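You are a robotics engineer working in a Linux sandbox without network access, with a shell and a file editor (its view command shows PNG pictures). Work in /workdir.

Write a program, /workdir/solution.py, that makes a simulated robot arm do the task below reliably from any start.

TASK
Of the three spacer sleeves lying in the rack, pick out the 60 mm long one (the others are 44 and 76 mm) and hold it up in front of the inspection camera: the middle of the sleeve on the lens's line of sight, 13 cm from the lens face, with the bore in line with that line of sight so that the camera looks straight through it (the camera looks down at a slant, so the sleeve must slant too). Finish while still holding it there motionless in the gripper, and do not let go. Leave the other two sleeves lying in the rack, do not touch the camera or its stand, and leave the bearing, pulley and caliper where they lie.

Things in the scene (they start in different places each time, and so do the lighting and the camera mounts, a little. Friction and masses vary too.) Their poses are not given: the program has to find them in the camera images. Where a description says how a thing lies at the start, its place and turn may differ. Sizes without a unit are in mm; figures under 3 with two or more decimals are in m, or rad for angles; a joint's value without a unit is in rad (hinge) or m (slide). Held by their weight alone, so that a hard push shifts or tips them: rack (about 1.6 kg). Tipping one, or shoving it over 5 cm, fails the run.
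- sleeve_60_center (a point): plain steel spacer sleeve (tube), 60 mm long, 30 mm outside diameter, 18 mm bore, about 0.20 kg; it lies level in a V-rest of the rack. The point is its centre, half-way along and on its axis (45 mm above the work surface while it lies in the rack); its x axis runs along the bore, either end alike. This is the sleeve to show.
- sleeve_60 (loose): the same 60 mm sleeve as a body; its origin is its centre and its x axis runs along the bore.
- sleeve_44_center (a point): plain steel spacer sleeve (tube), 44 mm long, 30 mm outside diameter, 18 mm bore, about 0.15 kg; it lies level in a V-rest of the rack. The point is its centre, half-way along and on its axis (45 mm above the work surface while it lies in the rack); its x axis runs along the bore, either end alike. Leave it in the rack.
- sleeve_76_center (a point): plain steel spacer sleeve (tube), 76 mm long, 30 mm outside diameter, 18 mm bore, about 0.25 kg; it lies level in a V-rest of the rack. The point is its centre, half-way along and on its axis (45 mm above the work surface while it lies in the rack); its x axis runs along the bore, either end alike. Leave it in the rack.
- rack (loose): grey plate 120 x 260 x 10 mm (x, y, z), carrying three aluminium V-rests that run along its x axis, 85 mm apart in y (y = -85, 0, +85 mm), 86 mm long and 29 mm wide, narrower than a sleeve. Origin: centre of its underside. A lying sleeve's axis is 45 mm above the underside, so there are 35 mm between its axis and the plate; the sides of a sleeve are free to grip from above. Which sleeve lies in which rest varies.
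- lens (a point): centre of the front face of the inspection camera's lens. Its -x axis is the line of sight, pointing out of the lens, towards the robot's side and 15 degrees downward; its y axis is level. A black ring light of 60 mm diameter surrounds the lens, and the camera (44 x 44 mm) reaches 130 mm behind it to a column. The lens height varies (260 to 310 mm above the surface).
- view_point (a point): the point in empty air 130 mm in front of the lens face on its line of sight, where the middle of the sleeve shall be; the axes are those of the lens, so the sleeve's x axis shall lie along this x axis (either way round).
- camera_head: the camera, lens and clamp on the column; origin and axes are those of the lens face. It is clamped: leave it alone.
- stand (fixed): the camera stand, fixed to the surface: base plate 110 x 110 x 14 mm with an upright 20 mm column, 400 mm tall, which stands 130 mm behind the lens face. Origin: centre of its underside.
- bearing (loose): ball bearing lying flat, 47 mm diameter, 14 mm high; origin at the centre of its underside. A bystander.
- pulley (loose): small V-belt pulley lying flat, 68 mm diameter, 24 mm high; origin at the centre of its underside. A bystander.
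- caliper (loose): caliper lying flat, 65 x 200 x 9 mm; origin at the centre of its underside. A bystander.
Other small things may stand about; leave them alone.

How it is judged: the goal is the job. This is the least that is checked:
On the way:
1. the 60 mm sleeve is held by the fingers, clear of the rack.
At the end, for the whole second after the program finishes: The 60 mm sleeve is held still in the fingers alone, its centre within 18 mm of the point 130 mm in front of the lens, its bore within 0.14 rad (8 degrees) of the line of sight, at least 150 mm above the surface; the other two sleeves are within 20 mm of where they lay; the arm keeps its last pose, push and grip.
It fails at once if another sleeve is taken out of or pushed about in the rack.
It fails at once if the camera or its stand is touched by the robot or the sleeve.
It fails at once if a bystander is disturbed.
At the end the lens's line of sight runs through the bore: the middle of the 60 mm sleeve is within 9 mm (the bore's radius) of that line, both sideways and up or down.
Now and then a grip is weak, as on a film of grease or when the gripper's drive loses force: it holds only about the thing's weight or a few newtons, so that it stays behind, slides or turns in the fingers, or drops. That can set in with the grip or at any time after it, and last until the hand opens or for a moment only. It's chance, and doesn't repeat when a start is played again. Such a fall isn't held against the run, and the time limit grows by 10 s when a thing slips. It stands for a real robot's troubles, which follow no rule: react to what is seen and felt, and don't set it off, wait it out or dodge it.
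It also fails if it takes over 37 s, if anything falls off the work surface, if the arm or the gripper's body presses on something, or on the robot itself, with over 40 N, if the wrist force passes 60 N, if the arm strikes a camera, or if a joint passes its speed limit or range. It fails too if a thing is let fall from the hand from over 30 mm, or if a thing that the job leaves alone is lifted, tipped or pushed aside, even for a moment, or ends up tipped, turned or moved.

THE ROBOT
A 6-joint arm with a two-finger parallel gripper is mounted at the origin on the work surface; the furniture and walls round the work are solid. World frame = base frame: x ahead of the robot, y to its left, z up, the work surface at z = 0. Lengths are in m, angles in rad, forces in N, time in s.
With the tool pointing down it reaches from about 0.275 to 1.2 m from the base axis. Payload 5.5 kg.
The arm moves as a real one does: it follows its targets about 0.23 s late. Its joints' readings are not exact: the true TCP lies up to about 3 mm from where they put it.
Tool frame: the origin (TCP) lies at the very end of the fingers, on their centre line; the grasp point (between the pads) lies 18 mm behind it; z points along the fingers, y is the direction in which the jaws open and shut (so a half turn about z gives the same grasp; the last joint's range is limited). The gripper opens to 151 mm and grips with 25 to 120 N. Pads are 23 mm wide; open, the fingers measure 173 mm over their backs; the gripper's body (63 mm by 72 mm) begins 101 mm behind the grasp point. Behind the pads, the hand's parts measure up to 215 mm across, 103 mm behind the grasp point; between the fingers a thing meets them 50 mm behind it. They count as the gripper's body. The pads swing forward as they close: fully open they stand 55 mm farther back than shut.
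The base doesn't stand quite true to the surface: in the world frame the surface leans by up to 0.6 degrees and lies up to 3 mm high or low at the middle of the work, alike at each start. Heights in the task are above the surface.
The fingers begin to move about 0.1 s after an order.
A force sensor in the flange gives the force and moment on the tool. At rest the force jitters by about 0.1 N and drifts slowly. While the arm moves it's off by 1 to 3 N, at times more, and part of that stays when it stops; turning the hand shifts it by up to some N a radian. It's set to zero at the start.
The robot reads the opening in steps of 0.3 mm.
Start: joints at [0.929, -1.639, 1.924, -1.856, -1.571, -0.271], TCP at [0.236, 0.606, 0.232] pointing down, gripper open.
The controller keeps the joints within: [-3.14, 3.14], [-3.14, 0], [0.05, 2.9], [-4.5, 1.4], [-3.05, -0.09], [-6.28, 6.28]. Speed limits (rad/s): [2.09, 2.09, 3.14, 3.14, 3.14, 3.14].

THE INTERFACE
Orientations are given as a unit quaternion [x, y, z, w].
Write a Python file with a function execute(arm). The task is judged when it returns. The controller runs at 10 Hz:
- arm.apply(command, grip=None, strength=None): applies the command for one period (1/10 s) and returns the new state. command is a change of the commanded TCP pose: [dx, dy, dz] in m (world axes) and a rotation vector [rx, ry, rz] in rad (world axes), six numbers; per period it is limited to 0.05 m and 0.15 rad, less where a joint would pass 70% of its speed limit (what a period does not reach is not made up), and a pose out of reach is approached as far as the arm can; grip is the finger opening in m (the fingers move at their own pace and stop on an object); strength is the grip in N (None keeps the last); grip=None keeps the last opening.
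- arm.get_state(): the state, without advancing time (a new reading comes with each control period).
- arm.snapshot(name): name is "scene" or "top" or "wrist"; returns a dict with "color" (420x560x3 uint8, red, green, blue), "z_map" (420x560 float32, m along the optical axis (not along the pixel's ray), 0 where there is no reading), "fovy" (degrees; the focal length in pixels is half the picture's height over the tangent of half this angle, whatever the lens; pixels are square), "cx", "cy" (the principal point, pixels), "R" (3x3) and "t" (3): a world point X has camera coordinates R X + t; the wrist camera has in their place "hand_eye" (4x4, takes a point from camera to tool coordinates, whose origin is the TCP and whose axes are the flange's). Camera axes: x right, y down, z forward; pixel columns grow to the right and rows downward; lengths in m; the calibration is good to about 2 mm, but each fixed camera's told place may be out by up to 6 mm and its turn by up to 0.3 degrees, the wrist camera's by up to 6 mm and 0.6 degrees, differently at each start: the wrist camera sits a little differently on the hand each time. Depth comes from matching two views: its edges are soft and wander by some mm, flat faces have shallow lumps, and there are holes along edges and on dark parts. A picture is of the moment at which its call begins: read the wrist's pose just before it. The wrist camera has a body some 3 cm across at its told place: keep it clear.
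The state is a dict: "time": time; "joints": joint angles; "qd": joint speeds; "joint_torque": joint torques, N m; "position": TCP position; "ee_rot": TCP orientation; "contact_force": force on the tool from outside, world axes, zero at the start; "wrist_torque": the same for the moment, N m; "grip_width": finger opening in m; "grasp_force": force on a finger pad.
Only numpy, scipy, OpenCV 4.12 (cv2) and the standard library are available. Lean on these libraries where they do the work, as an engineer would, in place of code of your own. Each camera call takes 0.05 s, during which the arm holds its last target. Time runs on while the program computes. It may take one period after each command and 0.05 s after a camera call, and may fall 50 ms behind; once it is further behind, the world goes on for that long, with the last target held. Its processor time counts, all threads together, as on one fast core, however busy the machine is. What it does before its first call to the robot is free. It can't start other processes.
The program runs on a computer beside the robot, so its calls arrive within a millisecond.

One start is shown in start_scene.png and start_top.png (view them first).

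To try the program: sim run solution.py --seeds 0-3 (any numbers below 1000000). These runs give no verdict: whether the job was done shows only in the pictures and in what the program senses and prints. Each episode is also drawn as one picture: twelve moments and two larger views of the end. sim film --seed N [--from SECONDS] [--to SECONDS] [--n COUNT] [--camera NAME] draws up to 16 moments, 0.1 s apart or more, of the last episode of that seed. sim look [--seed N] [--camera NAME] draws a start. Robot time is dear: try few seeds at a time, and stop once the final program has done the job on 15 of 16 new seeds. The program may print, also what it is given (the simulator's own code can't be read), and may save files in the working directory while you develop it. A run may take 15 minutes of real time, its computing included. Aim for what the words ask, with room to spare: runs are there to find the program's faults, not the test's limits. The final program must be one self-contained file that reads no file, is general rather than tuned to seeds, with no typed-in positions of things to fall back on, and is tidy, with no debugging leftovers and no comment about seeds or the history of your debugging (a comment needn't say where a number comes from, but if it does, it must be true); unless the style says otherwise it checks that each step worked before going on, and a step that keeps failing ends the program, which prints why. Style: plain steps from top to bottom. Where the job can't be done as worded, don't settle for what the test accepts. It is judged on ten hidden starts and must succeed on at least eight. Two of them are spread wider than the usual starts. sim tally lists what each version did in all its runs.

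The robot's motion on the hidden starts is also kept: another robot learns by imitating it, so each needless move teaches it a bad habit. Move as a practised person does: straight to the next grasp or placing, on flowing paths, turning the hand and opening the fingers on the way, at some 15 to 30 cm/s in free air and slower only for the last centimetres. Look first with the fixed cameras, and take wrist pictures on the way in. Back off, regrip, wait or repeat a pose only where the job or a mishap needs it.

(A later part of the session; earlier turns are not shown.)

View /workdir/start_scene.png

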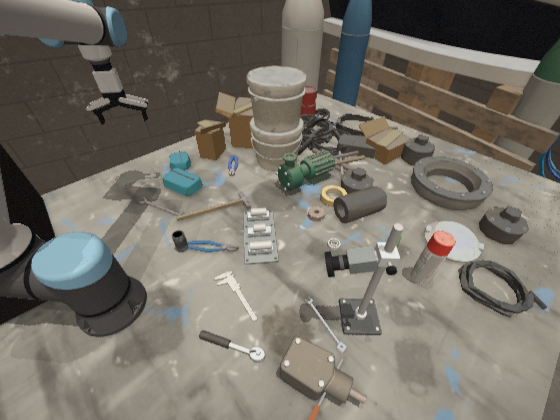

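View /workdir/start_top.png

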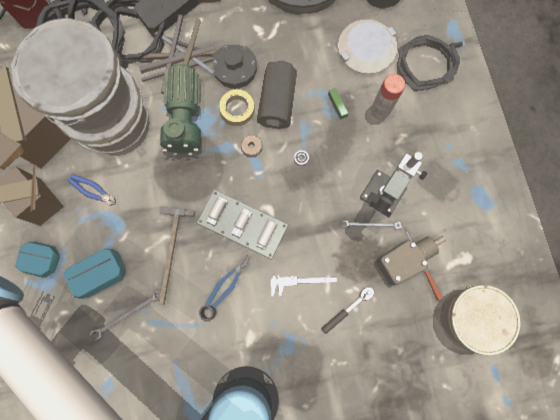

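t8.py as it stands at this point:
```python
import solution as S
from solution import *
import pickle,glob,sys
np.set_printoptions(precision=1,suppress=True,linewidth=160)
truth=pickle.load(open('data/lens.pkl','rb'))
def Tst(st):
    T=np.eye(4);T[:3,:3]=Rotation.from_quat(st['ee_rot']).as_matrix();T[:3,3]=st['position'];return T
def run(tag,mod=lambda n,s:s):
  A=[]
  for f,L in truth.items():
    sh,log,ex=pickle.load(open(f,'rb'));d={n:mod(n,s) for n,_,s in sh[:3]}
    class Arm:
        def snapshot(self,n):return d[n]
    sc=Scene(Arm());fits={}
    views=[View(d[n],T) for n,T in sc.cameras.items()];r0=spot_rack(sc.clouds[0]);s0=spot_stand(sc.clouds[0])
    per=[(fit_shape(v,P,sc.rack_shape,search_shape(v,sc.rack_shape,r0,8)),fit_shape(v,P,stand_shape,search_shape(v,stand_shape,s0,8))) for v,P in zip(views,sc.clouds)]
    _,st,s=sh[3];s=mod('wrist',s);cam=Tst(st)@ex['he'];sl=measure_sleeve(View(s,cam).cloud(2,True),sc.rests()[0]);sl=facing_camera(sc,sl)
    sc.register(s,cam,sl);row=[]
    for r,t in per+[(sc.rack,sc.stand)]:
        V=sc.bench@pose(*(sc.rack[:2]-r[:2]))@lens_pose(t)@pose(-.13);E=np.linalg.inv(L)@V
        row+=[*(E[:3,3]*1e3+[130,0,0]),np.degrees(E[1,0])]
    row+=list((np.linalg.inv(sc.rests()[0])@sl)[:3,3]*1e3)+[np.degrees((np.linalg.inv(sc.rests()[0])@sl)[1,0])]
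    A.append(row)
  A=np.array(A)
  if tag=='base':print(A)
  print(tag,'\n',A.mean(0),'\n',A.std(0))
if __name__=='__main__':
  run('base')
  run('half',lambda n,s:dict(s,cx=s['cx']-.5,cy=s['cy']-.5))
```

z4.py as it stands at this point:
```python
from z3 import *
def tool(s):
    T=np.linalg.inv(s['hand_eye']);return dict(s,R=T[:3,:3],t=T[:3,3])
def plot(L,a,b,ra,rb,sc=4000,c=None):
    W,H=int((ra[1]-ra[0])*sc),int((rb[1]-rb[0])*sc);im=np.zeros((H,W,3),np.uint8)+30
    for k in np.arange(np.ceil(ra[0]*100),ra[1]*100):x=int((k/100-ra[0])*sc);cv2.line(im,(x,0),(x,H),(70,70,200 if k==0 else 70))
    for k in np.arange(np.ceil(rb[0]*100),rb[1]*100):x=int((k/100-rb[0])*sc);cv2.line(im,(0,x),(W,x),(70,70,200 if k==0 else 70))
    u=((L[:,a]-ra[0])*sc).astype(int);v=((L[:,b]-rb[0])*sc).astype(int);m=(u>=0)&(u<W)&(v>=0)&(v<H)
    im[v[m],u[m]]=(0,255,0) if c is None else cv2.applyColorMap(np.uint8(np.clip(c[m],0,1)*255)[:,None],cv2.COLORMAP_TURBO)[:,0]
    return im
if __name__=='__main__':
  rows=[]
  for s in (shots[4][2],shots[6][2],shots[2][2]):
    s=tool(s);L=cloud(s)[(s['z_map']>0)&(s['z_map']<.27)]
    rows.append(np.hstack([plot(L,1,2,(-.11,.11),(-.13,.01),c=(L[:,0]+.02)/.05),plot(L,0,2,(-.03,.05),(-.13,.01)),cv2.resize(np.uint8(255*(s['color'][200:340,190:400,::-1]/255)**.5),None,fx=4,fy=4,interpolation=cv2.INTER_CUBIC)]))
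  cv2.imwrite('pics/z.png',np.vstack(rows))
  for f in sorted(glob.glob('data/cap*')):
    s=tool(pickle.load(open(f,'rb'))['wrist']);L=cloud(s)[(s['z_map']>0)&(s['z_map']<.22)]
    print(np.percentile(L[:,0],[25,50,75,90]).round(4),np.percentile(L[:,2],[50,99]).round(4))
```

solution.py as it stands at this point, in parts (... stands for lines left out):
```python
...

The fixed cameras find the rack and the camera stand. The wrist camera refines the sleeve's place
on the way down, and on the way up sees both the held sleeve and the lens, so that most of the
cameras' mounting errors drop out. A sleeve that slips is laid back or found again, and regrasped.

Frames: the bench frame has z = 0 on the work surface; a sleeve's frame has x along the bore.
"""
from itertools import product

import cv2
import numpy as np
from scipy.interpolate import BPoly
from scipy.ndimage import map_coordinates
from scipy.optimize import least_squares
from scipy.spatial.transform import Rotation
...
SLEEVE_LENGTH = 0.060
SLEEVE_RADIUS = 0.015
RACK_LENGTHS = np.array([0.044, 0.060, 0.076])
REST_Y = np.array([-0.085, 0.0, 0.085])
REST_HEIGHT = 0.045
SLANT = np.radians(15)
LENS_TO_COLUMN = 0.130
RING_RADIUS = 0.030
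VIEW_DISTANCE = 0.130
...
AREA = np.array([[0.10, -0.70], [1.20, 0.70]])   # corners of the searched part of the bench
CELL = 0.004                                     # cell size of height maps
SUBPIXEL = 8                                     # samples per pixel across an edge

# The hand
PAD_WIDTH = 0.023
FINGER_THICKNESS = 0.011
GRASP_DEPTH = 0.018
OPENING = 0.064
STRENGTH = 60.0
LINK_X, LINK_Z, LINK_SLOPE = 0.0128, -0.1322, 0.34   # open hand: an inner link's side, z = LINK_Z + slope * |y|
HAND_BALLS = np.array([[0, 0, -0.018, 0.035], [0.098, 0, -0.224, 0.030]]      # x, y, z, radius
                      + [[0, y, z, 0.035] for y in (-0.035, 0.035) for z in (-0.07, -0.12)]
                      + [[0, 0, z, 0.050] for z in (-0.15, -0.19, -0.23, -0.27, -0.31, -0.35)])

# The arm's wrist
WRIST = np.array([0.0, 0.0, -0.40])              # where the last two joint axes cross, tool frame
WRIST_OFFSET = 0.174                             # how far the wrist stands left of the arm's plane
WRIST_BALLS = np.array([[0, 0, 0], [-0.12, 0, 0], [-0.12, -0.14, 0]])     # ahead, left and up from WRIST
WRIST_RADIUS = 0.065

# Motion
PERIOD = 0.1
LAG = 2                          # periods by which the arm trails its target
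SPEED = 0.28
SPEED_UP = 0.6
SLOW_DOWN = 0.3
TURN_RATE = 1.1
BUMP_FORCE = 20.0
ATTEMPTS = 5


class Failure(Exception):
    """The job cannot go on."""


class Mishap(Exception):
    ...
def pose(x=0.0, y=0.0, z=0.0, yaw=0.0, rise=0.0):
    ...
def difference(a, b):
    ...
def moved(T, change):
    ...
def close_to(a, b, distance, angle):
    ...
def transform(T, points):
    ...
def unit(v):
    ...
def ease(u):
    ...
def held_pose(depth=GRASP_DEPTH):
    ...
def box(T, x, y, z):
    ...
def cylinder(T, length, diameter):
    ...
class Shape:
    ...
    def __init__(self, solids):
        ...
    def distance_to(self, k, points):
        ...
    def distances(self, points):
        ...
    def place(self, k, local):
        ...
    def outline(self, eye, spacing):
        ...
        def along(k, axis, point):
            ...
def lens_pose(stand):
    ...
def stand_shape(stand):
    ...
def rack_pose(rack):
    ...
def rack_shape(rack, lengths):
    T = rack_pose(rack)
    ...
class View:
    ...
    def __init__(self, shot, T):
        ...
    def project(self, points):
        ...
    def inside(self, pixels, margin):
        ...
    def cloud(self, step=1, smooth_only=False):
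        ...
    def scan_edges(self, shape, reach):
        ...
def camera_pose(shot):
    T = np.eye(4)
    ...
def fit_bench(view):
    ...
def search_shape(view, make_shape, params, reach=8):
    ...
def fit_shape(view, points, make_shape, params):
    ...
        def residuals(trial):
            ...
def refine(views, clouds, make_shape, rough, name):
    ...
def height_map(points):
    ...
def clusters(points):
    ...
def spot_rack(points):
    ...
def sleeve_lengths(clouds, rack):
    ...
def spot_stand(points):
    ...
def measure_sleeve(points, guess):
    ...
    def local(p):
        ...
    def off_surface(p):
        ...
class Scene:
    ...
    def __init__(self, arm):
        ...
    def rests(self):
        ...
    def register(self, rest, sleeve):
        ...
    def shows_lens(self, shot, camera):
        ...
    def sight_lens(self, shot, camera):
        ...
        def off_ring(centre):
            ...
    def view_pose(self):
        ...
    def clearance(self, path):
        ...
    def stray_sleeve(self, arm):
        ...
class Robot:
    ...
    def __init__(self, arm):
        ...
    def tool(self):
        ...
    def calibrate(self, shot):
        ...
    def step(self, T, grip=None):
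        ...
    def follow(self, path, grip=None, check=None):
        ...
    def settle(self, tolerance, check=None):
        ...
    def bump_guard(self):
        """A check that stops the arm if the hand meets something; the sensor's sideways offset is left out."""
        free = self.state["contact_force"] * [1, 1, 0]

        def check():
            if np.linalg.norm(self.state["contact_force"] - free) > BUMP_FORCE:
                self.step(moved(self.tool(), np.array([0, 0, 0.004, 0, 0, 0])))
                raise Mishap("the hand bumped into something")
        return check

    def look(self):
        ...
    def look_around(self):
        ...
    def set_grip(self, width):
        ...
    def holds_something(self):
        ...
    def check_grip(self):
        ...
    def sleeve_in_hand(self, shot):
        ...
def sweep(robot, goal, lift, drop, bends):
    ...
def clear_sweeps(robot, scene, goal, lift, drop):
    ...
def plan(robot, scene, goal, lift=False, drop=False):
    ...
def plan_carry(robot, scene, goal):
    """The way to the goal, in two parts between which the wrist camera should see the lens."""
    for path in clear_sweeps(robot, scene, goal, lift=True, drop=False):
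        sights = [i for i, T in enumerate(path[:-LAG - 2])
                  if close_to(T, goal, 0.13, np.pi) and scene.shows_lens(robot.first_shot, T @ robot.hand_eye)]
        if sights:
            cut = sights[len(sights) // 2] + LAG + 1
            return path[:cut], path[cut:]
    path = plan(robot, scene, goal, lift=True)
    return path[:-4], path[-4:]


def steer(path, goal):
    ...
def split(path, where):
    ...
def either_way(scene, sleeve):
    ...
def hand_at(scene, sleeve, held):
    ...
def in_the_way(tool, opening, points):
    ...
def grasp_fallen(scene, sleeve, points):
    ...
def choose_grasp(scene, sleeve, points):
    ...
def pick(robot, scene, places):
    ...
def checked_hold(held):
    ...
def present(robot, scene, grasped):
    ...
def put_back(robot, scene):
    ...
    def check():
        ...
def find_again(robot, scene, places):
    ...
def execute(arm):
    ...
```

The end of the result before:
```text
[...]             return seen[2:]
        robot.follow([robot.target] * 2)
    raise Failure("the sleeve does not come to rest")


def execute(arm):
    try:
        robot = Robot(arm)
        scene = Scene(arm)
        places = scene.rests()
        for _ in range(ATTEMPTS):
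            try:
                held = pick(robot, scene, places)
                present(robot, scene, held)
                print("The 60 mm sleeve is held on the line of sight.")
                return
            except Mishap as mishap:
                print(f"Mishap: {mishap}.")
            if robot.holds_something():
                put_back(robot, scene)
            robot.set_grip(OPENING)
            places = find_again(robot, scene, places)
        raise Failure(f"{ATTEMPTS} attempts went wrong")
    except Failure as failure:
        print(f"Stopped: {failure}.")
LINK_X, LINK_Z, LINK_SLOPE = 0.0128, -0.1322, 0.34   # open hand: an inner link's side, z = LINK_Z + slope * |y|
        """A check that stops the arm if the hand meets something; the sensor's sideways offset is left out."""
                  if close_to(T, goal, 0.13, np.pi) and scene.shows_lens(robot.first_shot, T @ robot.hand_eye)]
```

```bash
cd /workdir; python3 - <<'E'
s=open('solution.py').read()
def R(a,b,n=1):
    global s
    assert s.count(a)==n,(a,s.count(a))
    s=s.replace(a,b)
R("LINK_X, LINK_Z, LINK_SLOPE = 0.0128, -0.1322, 0.34   # open hand: an inner link's side, z = LINK_Z + slope * |y|","LINK_X = 0.0128                                  # tool x of the side of the fingers' inner links\nLINK_Z, LINK_SLOPE = -0.1322, 0.34               # fully open, it is seen at z = LINK_Z + LINK_SLOPE * |y|")
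R("if the hand meets something; the sensor's sideways offset is left out.","if the hand meets something, net of the sensor's sideways offset.")
R('''        sights = [i for i, T in enumerate(path[:-LAG - 2])
                  if close_to(T, goal, 0.13, np.pi) and scene''','''        sights = [i for i, T in enumerate(path[:-LAG - 2]) if close_to(T, goal, 0.13, np.inf)
                  and scene''')
R("SPEED = 0.28\nSPEED_UP = 0.6\nSLOW_DOWN = 0.3\nTURN_RATE = 1.1\nBUMP_FORCE = 20.0\n","SPEED = 0.28                     # m/s\nSPEED_UP, SLOW_DOWN = 0.6, 0.3   # m/s^2\nTURN_RATE = 1.1                  # rad/s\nBUMP_FORCE = 20.0                # N\n")
open('solution.py','w').write(s)
E
cat > t16.py <<'E'
from t8 import *
import time
sh,log,ex=pickle.load(open('old/run_truth_461_52.pkl','rb'));d={n:s for n,_,s in sh[:3]}
class Arm:
    def snapshot(self,n):return d[n]
    def get_state(self):return sh[0][1]
r=Robot(Arm());sc=Scene(Arm());T0=r.target;rng=np.random.default_rng(0);C={};X=[]
for i in range(400):
    sc.rack=rng.uniform([.42,-.11,-.9],[.68,.17,.9]);sc.stand=rng.uniform([.56,-.48,-.72,.255],[.78,-.22,-.12,.315]);rng.shuffle(sc.lengths)
    c=transform(rack_pose(sc.rack),np.array([[x,y,0] for x in(-.06,0,.06) for y in np.linspace(-.13,.13,7)]))
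    if np.linalg.norm(c[:,:2]-sc.stand[:2],axis=1).min()<.10:continue
    try:
        k='in';r.target=T0;g,h,o=choose_grasp(sc,sc.rests()[0],np.empty((0,3)));p=plan(r,sc,g,drop=True)
        k='carry';r.target=g;G=sc.view_pose()@np.linalg.inv(h);t=time.process_time();a,b=plan_carry(r,sc,G);t=time.process_time()-t
        k='ok'+(' flip' if g[:3,0]@G[:3,0]<0 else '')+('' if sc.shows_lens(r.first_shot,a[-3]@r.hand_eye) else ' nosight')
        L=lambda P:np.linalg.norm(np.diff([T[:3,3] for T in P],axis=0),axis=1).sum()
        X.append([sc.clearance(p)*1e3,sc.clearance(a+b)*1e3,(L(a+b)-L(plan(r,sc,G,True)))*1e3,t*1e3,np.linalg.norm(transform(G,WRIST)[:2])*1e3])
    except Failure: print(k,(np.linalg.inv(lens_pose(sc.stand)@pose(rise=-SLANT))@sc.rests()[0])[:2,3]*1e3,round(sc.clearance([g])*1e3))
    C[k]=C.get(k,0)+1
print(C);print(np.percentile(X,[0,5,50,95,100],axis=0))
E
OMP_NUM_THREADS=1 python3 t16.py
```

```text
{'ok': 364, 'ok nosight': 14}
[[ 13.7  13.8 -82.    3.7 266.9]
 [ 61.4  44.2   0.    7.6 308.3]
 [216.4  63.   18.2  31.7 418.1]
 [364.8  68.9  43.   97.1 515.3]
 [452.5  96.   51.  951.  582.9]]
```

```bash
cd /workdir; sed -i 's/from itertools import product/from itertools import islice, product/; s/for path in clear_sweeps(robot, scene, goal, lift=True, drop=False):/for path in islice(clear_sweeps(robot, scene, goal, lift=True, drop=False), 30):/' solution.py; OMP_NUM_THREADS=1 python3 t16.py; mv data/run_* old/; python3 mkdev.py truth; sim run dev.py --seeds 100-107 | grep -v 'drawn\|printed\|file'; python3 truth.py
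```

```text
{'ok': 361, 'ok nosight': 17}
[[ 13.7  13.8 -82.    3.1 266.9]
 [ 61.4  44.2   0.    7.  308.3]
 [216.4  63.   18.2  31.  418.1]
 [364.8  69.3  43.  101.5 515.3]
 [452.5  96.   51.  172.  582.9]]
seed 100: ran (13.19 s, 0.29 s of it while the program computed)
  peaks (forces smoothed over 0.04 s; joint_speed as a share of its limit): {'wrist_N': 7.91, 'joint_speed': 0.29}
    t 0.44 rack [525.1 111.3 -13.8] [60. 44. 76.] view [ 458.1 -195.8  274.3  -12.    14.7]
    shift [-1.5  2.6  0.8]
    t 4.89 in hand [  1.7   0.2 -18.1   0.4   0.5] 61.1 26.8
    t 6.14 in hand [  1.6   0.3 -18.2   0.4   0.3] 61.1 26.8
    lens True [0.  1.7 0.7] 0.035
    t 6.99 in hand [  2.    0.3 -18.2   0.4   0.2] 61.1 26.8
    The 60 mm sleeve is held on the line of sight.
    end t 7.04
seed 101: ran (13.36 s, 0.26 s of it while the program computed)
  peaks (forces smoothed over 0.04 s; joint_speed as a share of its limit): {'wrist_N': 12.17, 'joint_speed': 0.27}
    t 0.41 rack [573.3 -14.5 -16. ] [76. 60. 44.] view [ 453.7 -175.8  240.7  -22.9   14.8]
    shift [-0.8 -3.6  3.2]
    t 5.16 in hand [  1.8   0.2 -18.3  -0.    0.3] 60.6 26.8
    t 6.21 in hand [  1.8   0.1 -18.4  -0.1   0.4] 60.6 26.8
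    lens True [0.  0.9 0.7] 0.049
    t 7.06 in hand [  1.8   0.3 -18.4   0.1   0.5] 60.6 26.8
    The 60 mm sleeve is held on the line of sight.
    end t 7.11
seed 102: ran (13.42 s, 0.32 s of it while the program computed)
  peaks (forces smoothed over 0.04 s; joint_speed as a share of its limit): {'wrist_N': 11.3, 'joint_speed': 0.26}
    t 0.47 rack [570.3  56.1 -18.3] [76. 44. 60.] view [ 461.8 -185.3  254.3  -31.4   14.7]
    shift [-4.9 -5.7  2.2]
    t 4.82 in hand [  1.8   0.5 -17.6  -1.    0.3] 60.9 26.8
    t 6.37 in hand [  1.9   0.5 -17.6  -0.9   0.2] 60.9 26.8
    lens True [0.  5.  1.4] 0.033
    t 7.22 in hand [  1.8   0.4 -17.6  -0.7   0.3] 60.9 26.8
    The 60 mm sleeve is held on the line of sight.
    end t 7.27
seed 103: ran (13.59 s, 0.19 s of it while the program computed)
  peaks (forces smoothed over 0.04 s; joint_speed as a share of its limit): {'wrist_N': 10.07, 'joint_speed': 0.27}
    t 0.34 rack [554.1 103.6  12. ] [44. 60. 76.] view [ 423.  -275.2  265.6  -33.6   14.8]
    shift [-0.  -4.4  1. ]
    t 4.69 in hand [  1.2   0.4 -18.1   0.1   0.6] 60.6 26.8
    t 6.44 in hand [  1.5   0.4 -18.1   0.2   0.5] 60.6 26.8
    lens True [0.  1.6 1.7] 0.054
    t 7.39 in hand [  1.5   0.2 -18.2   0.1   0.6] 60.6 26.8
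    The 60 mm sleeve is held on the line of sight.
    end t 7.44
seed 104: ran (13.28 s, 0.18 s of it while the program computed)
  peaks (forces smoothed over 0.04 s; joint_speed as a share of its limit): {'wrist_N': 6.32, 'joint_speed': 0.29}
    t 0.33 rack [492.7 -96.2 -38.7] [76. 44. 60.] view [ 453.9 -174.7  234.5  -21.9   14.7]
    shift [ 2.  -2.8  5.2]
    t 5.08 in hand [  0.6   0.3 -17.9   0.1   0.2] 61.1 26.8
    t 5.93 in hand [  0.8   0.4 -17.9  -0.6   0.1] 61.1 26.8
    lens True [0.  0.6 0.9] 0.071
    t 6.88 in hand [  0.8   0.4 -17.9  -0.4  -0. ] 61.1 26.8
    The 60 mm sleeve is held on the line of sight.
    end t 6.93
seed 105: ran (13.22 s, 0.22 s of it while the program computed)
  peaks (forces smoothed over 0.04 s; joint_speed as a share of its limit): {'wrist_N': 14.95, 'joint_speed': 0.3}
    t 0.37 rack [519.5  47.8 -13.1] [60. 76. 44.] view [ 486.2 -173.4  254.8  -17.8   14.8]
    shift [-4.2 -2.7  1.2]
    t 5.02 in hand [  0.8  -0.1 -17.3   0.3   0.3] 60.7 26.5
    t 5.97 in hand [  0.8  -0.  -17.3   0.4   0.1] 60.7 26.5
    lens True [0.  2.3 0.4] 0.06
    t 6.82 in hand [  0.7  -0.1 -17.2  -0.    0.1] 60.7 26.5
    The 60 mm sleeve is held on the line of sight.
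    end t 6.87
seed 106: ran (13.83 s, 0.23 s of it while the program computed)
  peaks (forces smoothed over 0.04 s; joint_speed as a share of its limit): {'wrist_N': 12.2, 'joint_speed': 0.25}
    t 0.38 rack [607.5  14.9  15.1] [76. 44. 60.] view [ 455.8 -212.3  236.4  -33.5   14.7]
    shift [1.9 4.2 0.7]
    t 4.83 in hand [  1.9  -0.2 -18.    0.5   0.2] 60.7 26.8
    t 6.38 in hand [  2.   -0.3 -18.   -0.4   0.2] 60.7 26.8
    lens True [ 0.  -2.2  2.3] 0.066
    t 7.33 in hand [  2.1  -0.3 -18.   -0.3   0.2] 60.7 26.8
    The 60 mm sleeve is held on the line of sight.
    end t 7.38
seed 107: ran (13.93 s, 0.53 s of it while the program computed)
  peaks (forces smoothed over 0.04 s; joint_speed as a share of its limit): {'wrist_N': 6.41, 'joint_speed': 0.31}
    t 0.68 rack [501.4 -93.2   7. ] [44. 60. 76.] view [ 396.2 -299.9  269.4  -27.8   14.9]
    shift [-5.6  7.1  3.3]
    t 5.53 in hand [  0.4  -0.2 -18.4  -0.1  -0.5] 61.5 26.8
    t 6.78 in hand [  0.3  -0.2 -18.4  -0.3  -0.5] 61.5 26.8
    lens True [ 0.  -1.  -1.1] 0.02
    t 7.73 in hand [  0.4  -0.1 -18.3  -0.2  -0.6] 61.5 26.8
    The 60 mm sleeve is held on the line of sight.
    end t 7.78
8 run
data/run_truth_492_96.pkl along,side,up mm; angle; dyaw [ 2.7  1.4 -0.5  1.2  0.7] rot [ 0.3 -0.1 -0.4 -0.2  0. ]
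data/run_truth_501_93.pkl along,side,up mm; angle; dyaw [-5.7  0.4 -5.3  1.2  0.1] rot [-0.4  0.1 -0.1  0.   0.2]
data/run_truth_519_47.pkl along,side,up mm; angle; dyaw [-0.7  1.6 -0.7  0.2  0.2] rot [-0.3  0.3 -0.   0.3  0.1]
data/run_truth_525_111.pkl along,side,up mm; angle; dyaw [ 1.6  0.8 -0.   1.   0.7] rot [ 0.2  0.5 -0.7  0.1  0.4]
data/run_truth_554_103.pkl along,side,up mm; angle; dyaw [ 1.5 -0.3 -0.7  0.4  0.2] rot [ 0.   0.3 -0.5  0.2 -0. ]
data/run_truth_570_56.pkl along,side,up mm; angle; dyaw [ 3.3  0.7 -0.2  0.8  0.3] rot [ 0.3  0.2 -0.2  0.3  0.1]
data/run_truth_573_14.pkl along,side,up mm; angle; dyaw [ 3.   0.5 -0.8  0.6  0.2] rot [-0.   0.4  0.  -0.1  0.1]
data/run_truth_607_14.pkl along,side,up mm; angle; dyaw [ 2.4 -0.5 -1.   0.6  0.2] rot [-0.3  0.  -0.8  0.   0. ]
[ 1.   0.6 -1.2  0.8  0.3] [2.8 0.7 1.6 0.4 0.2] [5.7 1.6 5.3 1.2 0.7]
```

```bash
cd /workdir; cat > t17.py <<'E'
from t8 import *
from z4 import plot
f='data/run_truth_501_93.pkl';sh,log,ex=pickle.load(open(f,'rb'));L=ex['bench']@lens_pose(ex['stand']);rows=[]
for _,st,s in(sh[ex['n']-2],sh[-3],sh[-2]):
    P=View(s,np.linalg.inv(L)@Tst(st)@ex['he']).cloud(smooth_only=True);P=P[(abs(P)<[.03,.05,.06]).all(1)]
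    a=plot(P,1,2,(-.05,.05),(-.03,.04),sc=6000,c=(P[:,0]+.01)/.04);cv2.circle(a,(300,180),180,(255,255,255),1)
    rows.append(np.hstack([s['color'][...,::-1],a[:420],plot(P,0,2,(-.03,.03),(-.03,.04),sc=6000)[:420]]))
    sc=Scene.__new__(Scene);sc.bench=ex['bench'];sc.stand=ex['stand'].copy();print(sc.sight_lens(s,Tst(st)@ex['he']),(np.linalg.inv(L)@sc.bench@lens_pose(sc.stand))[:3,3]*1e3)
print((np.linalg.inv(L)@truth[f])[:3,3]*1e3)
cv2.imwrite('pics/z.png',np.vstack(rows))
E
python3 t17.py
```

View /workdir/pics/z.png

```text
True [ 0.  0. -0.]
True [0.  0.1 0.5]
True [0.  1.4 0.4]
[3.9 0.  0.7]
```

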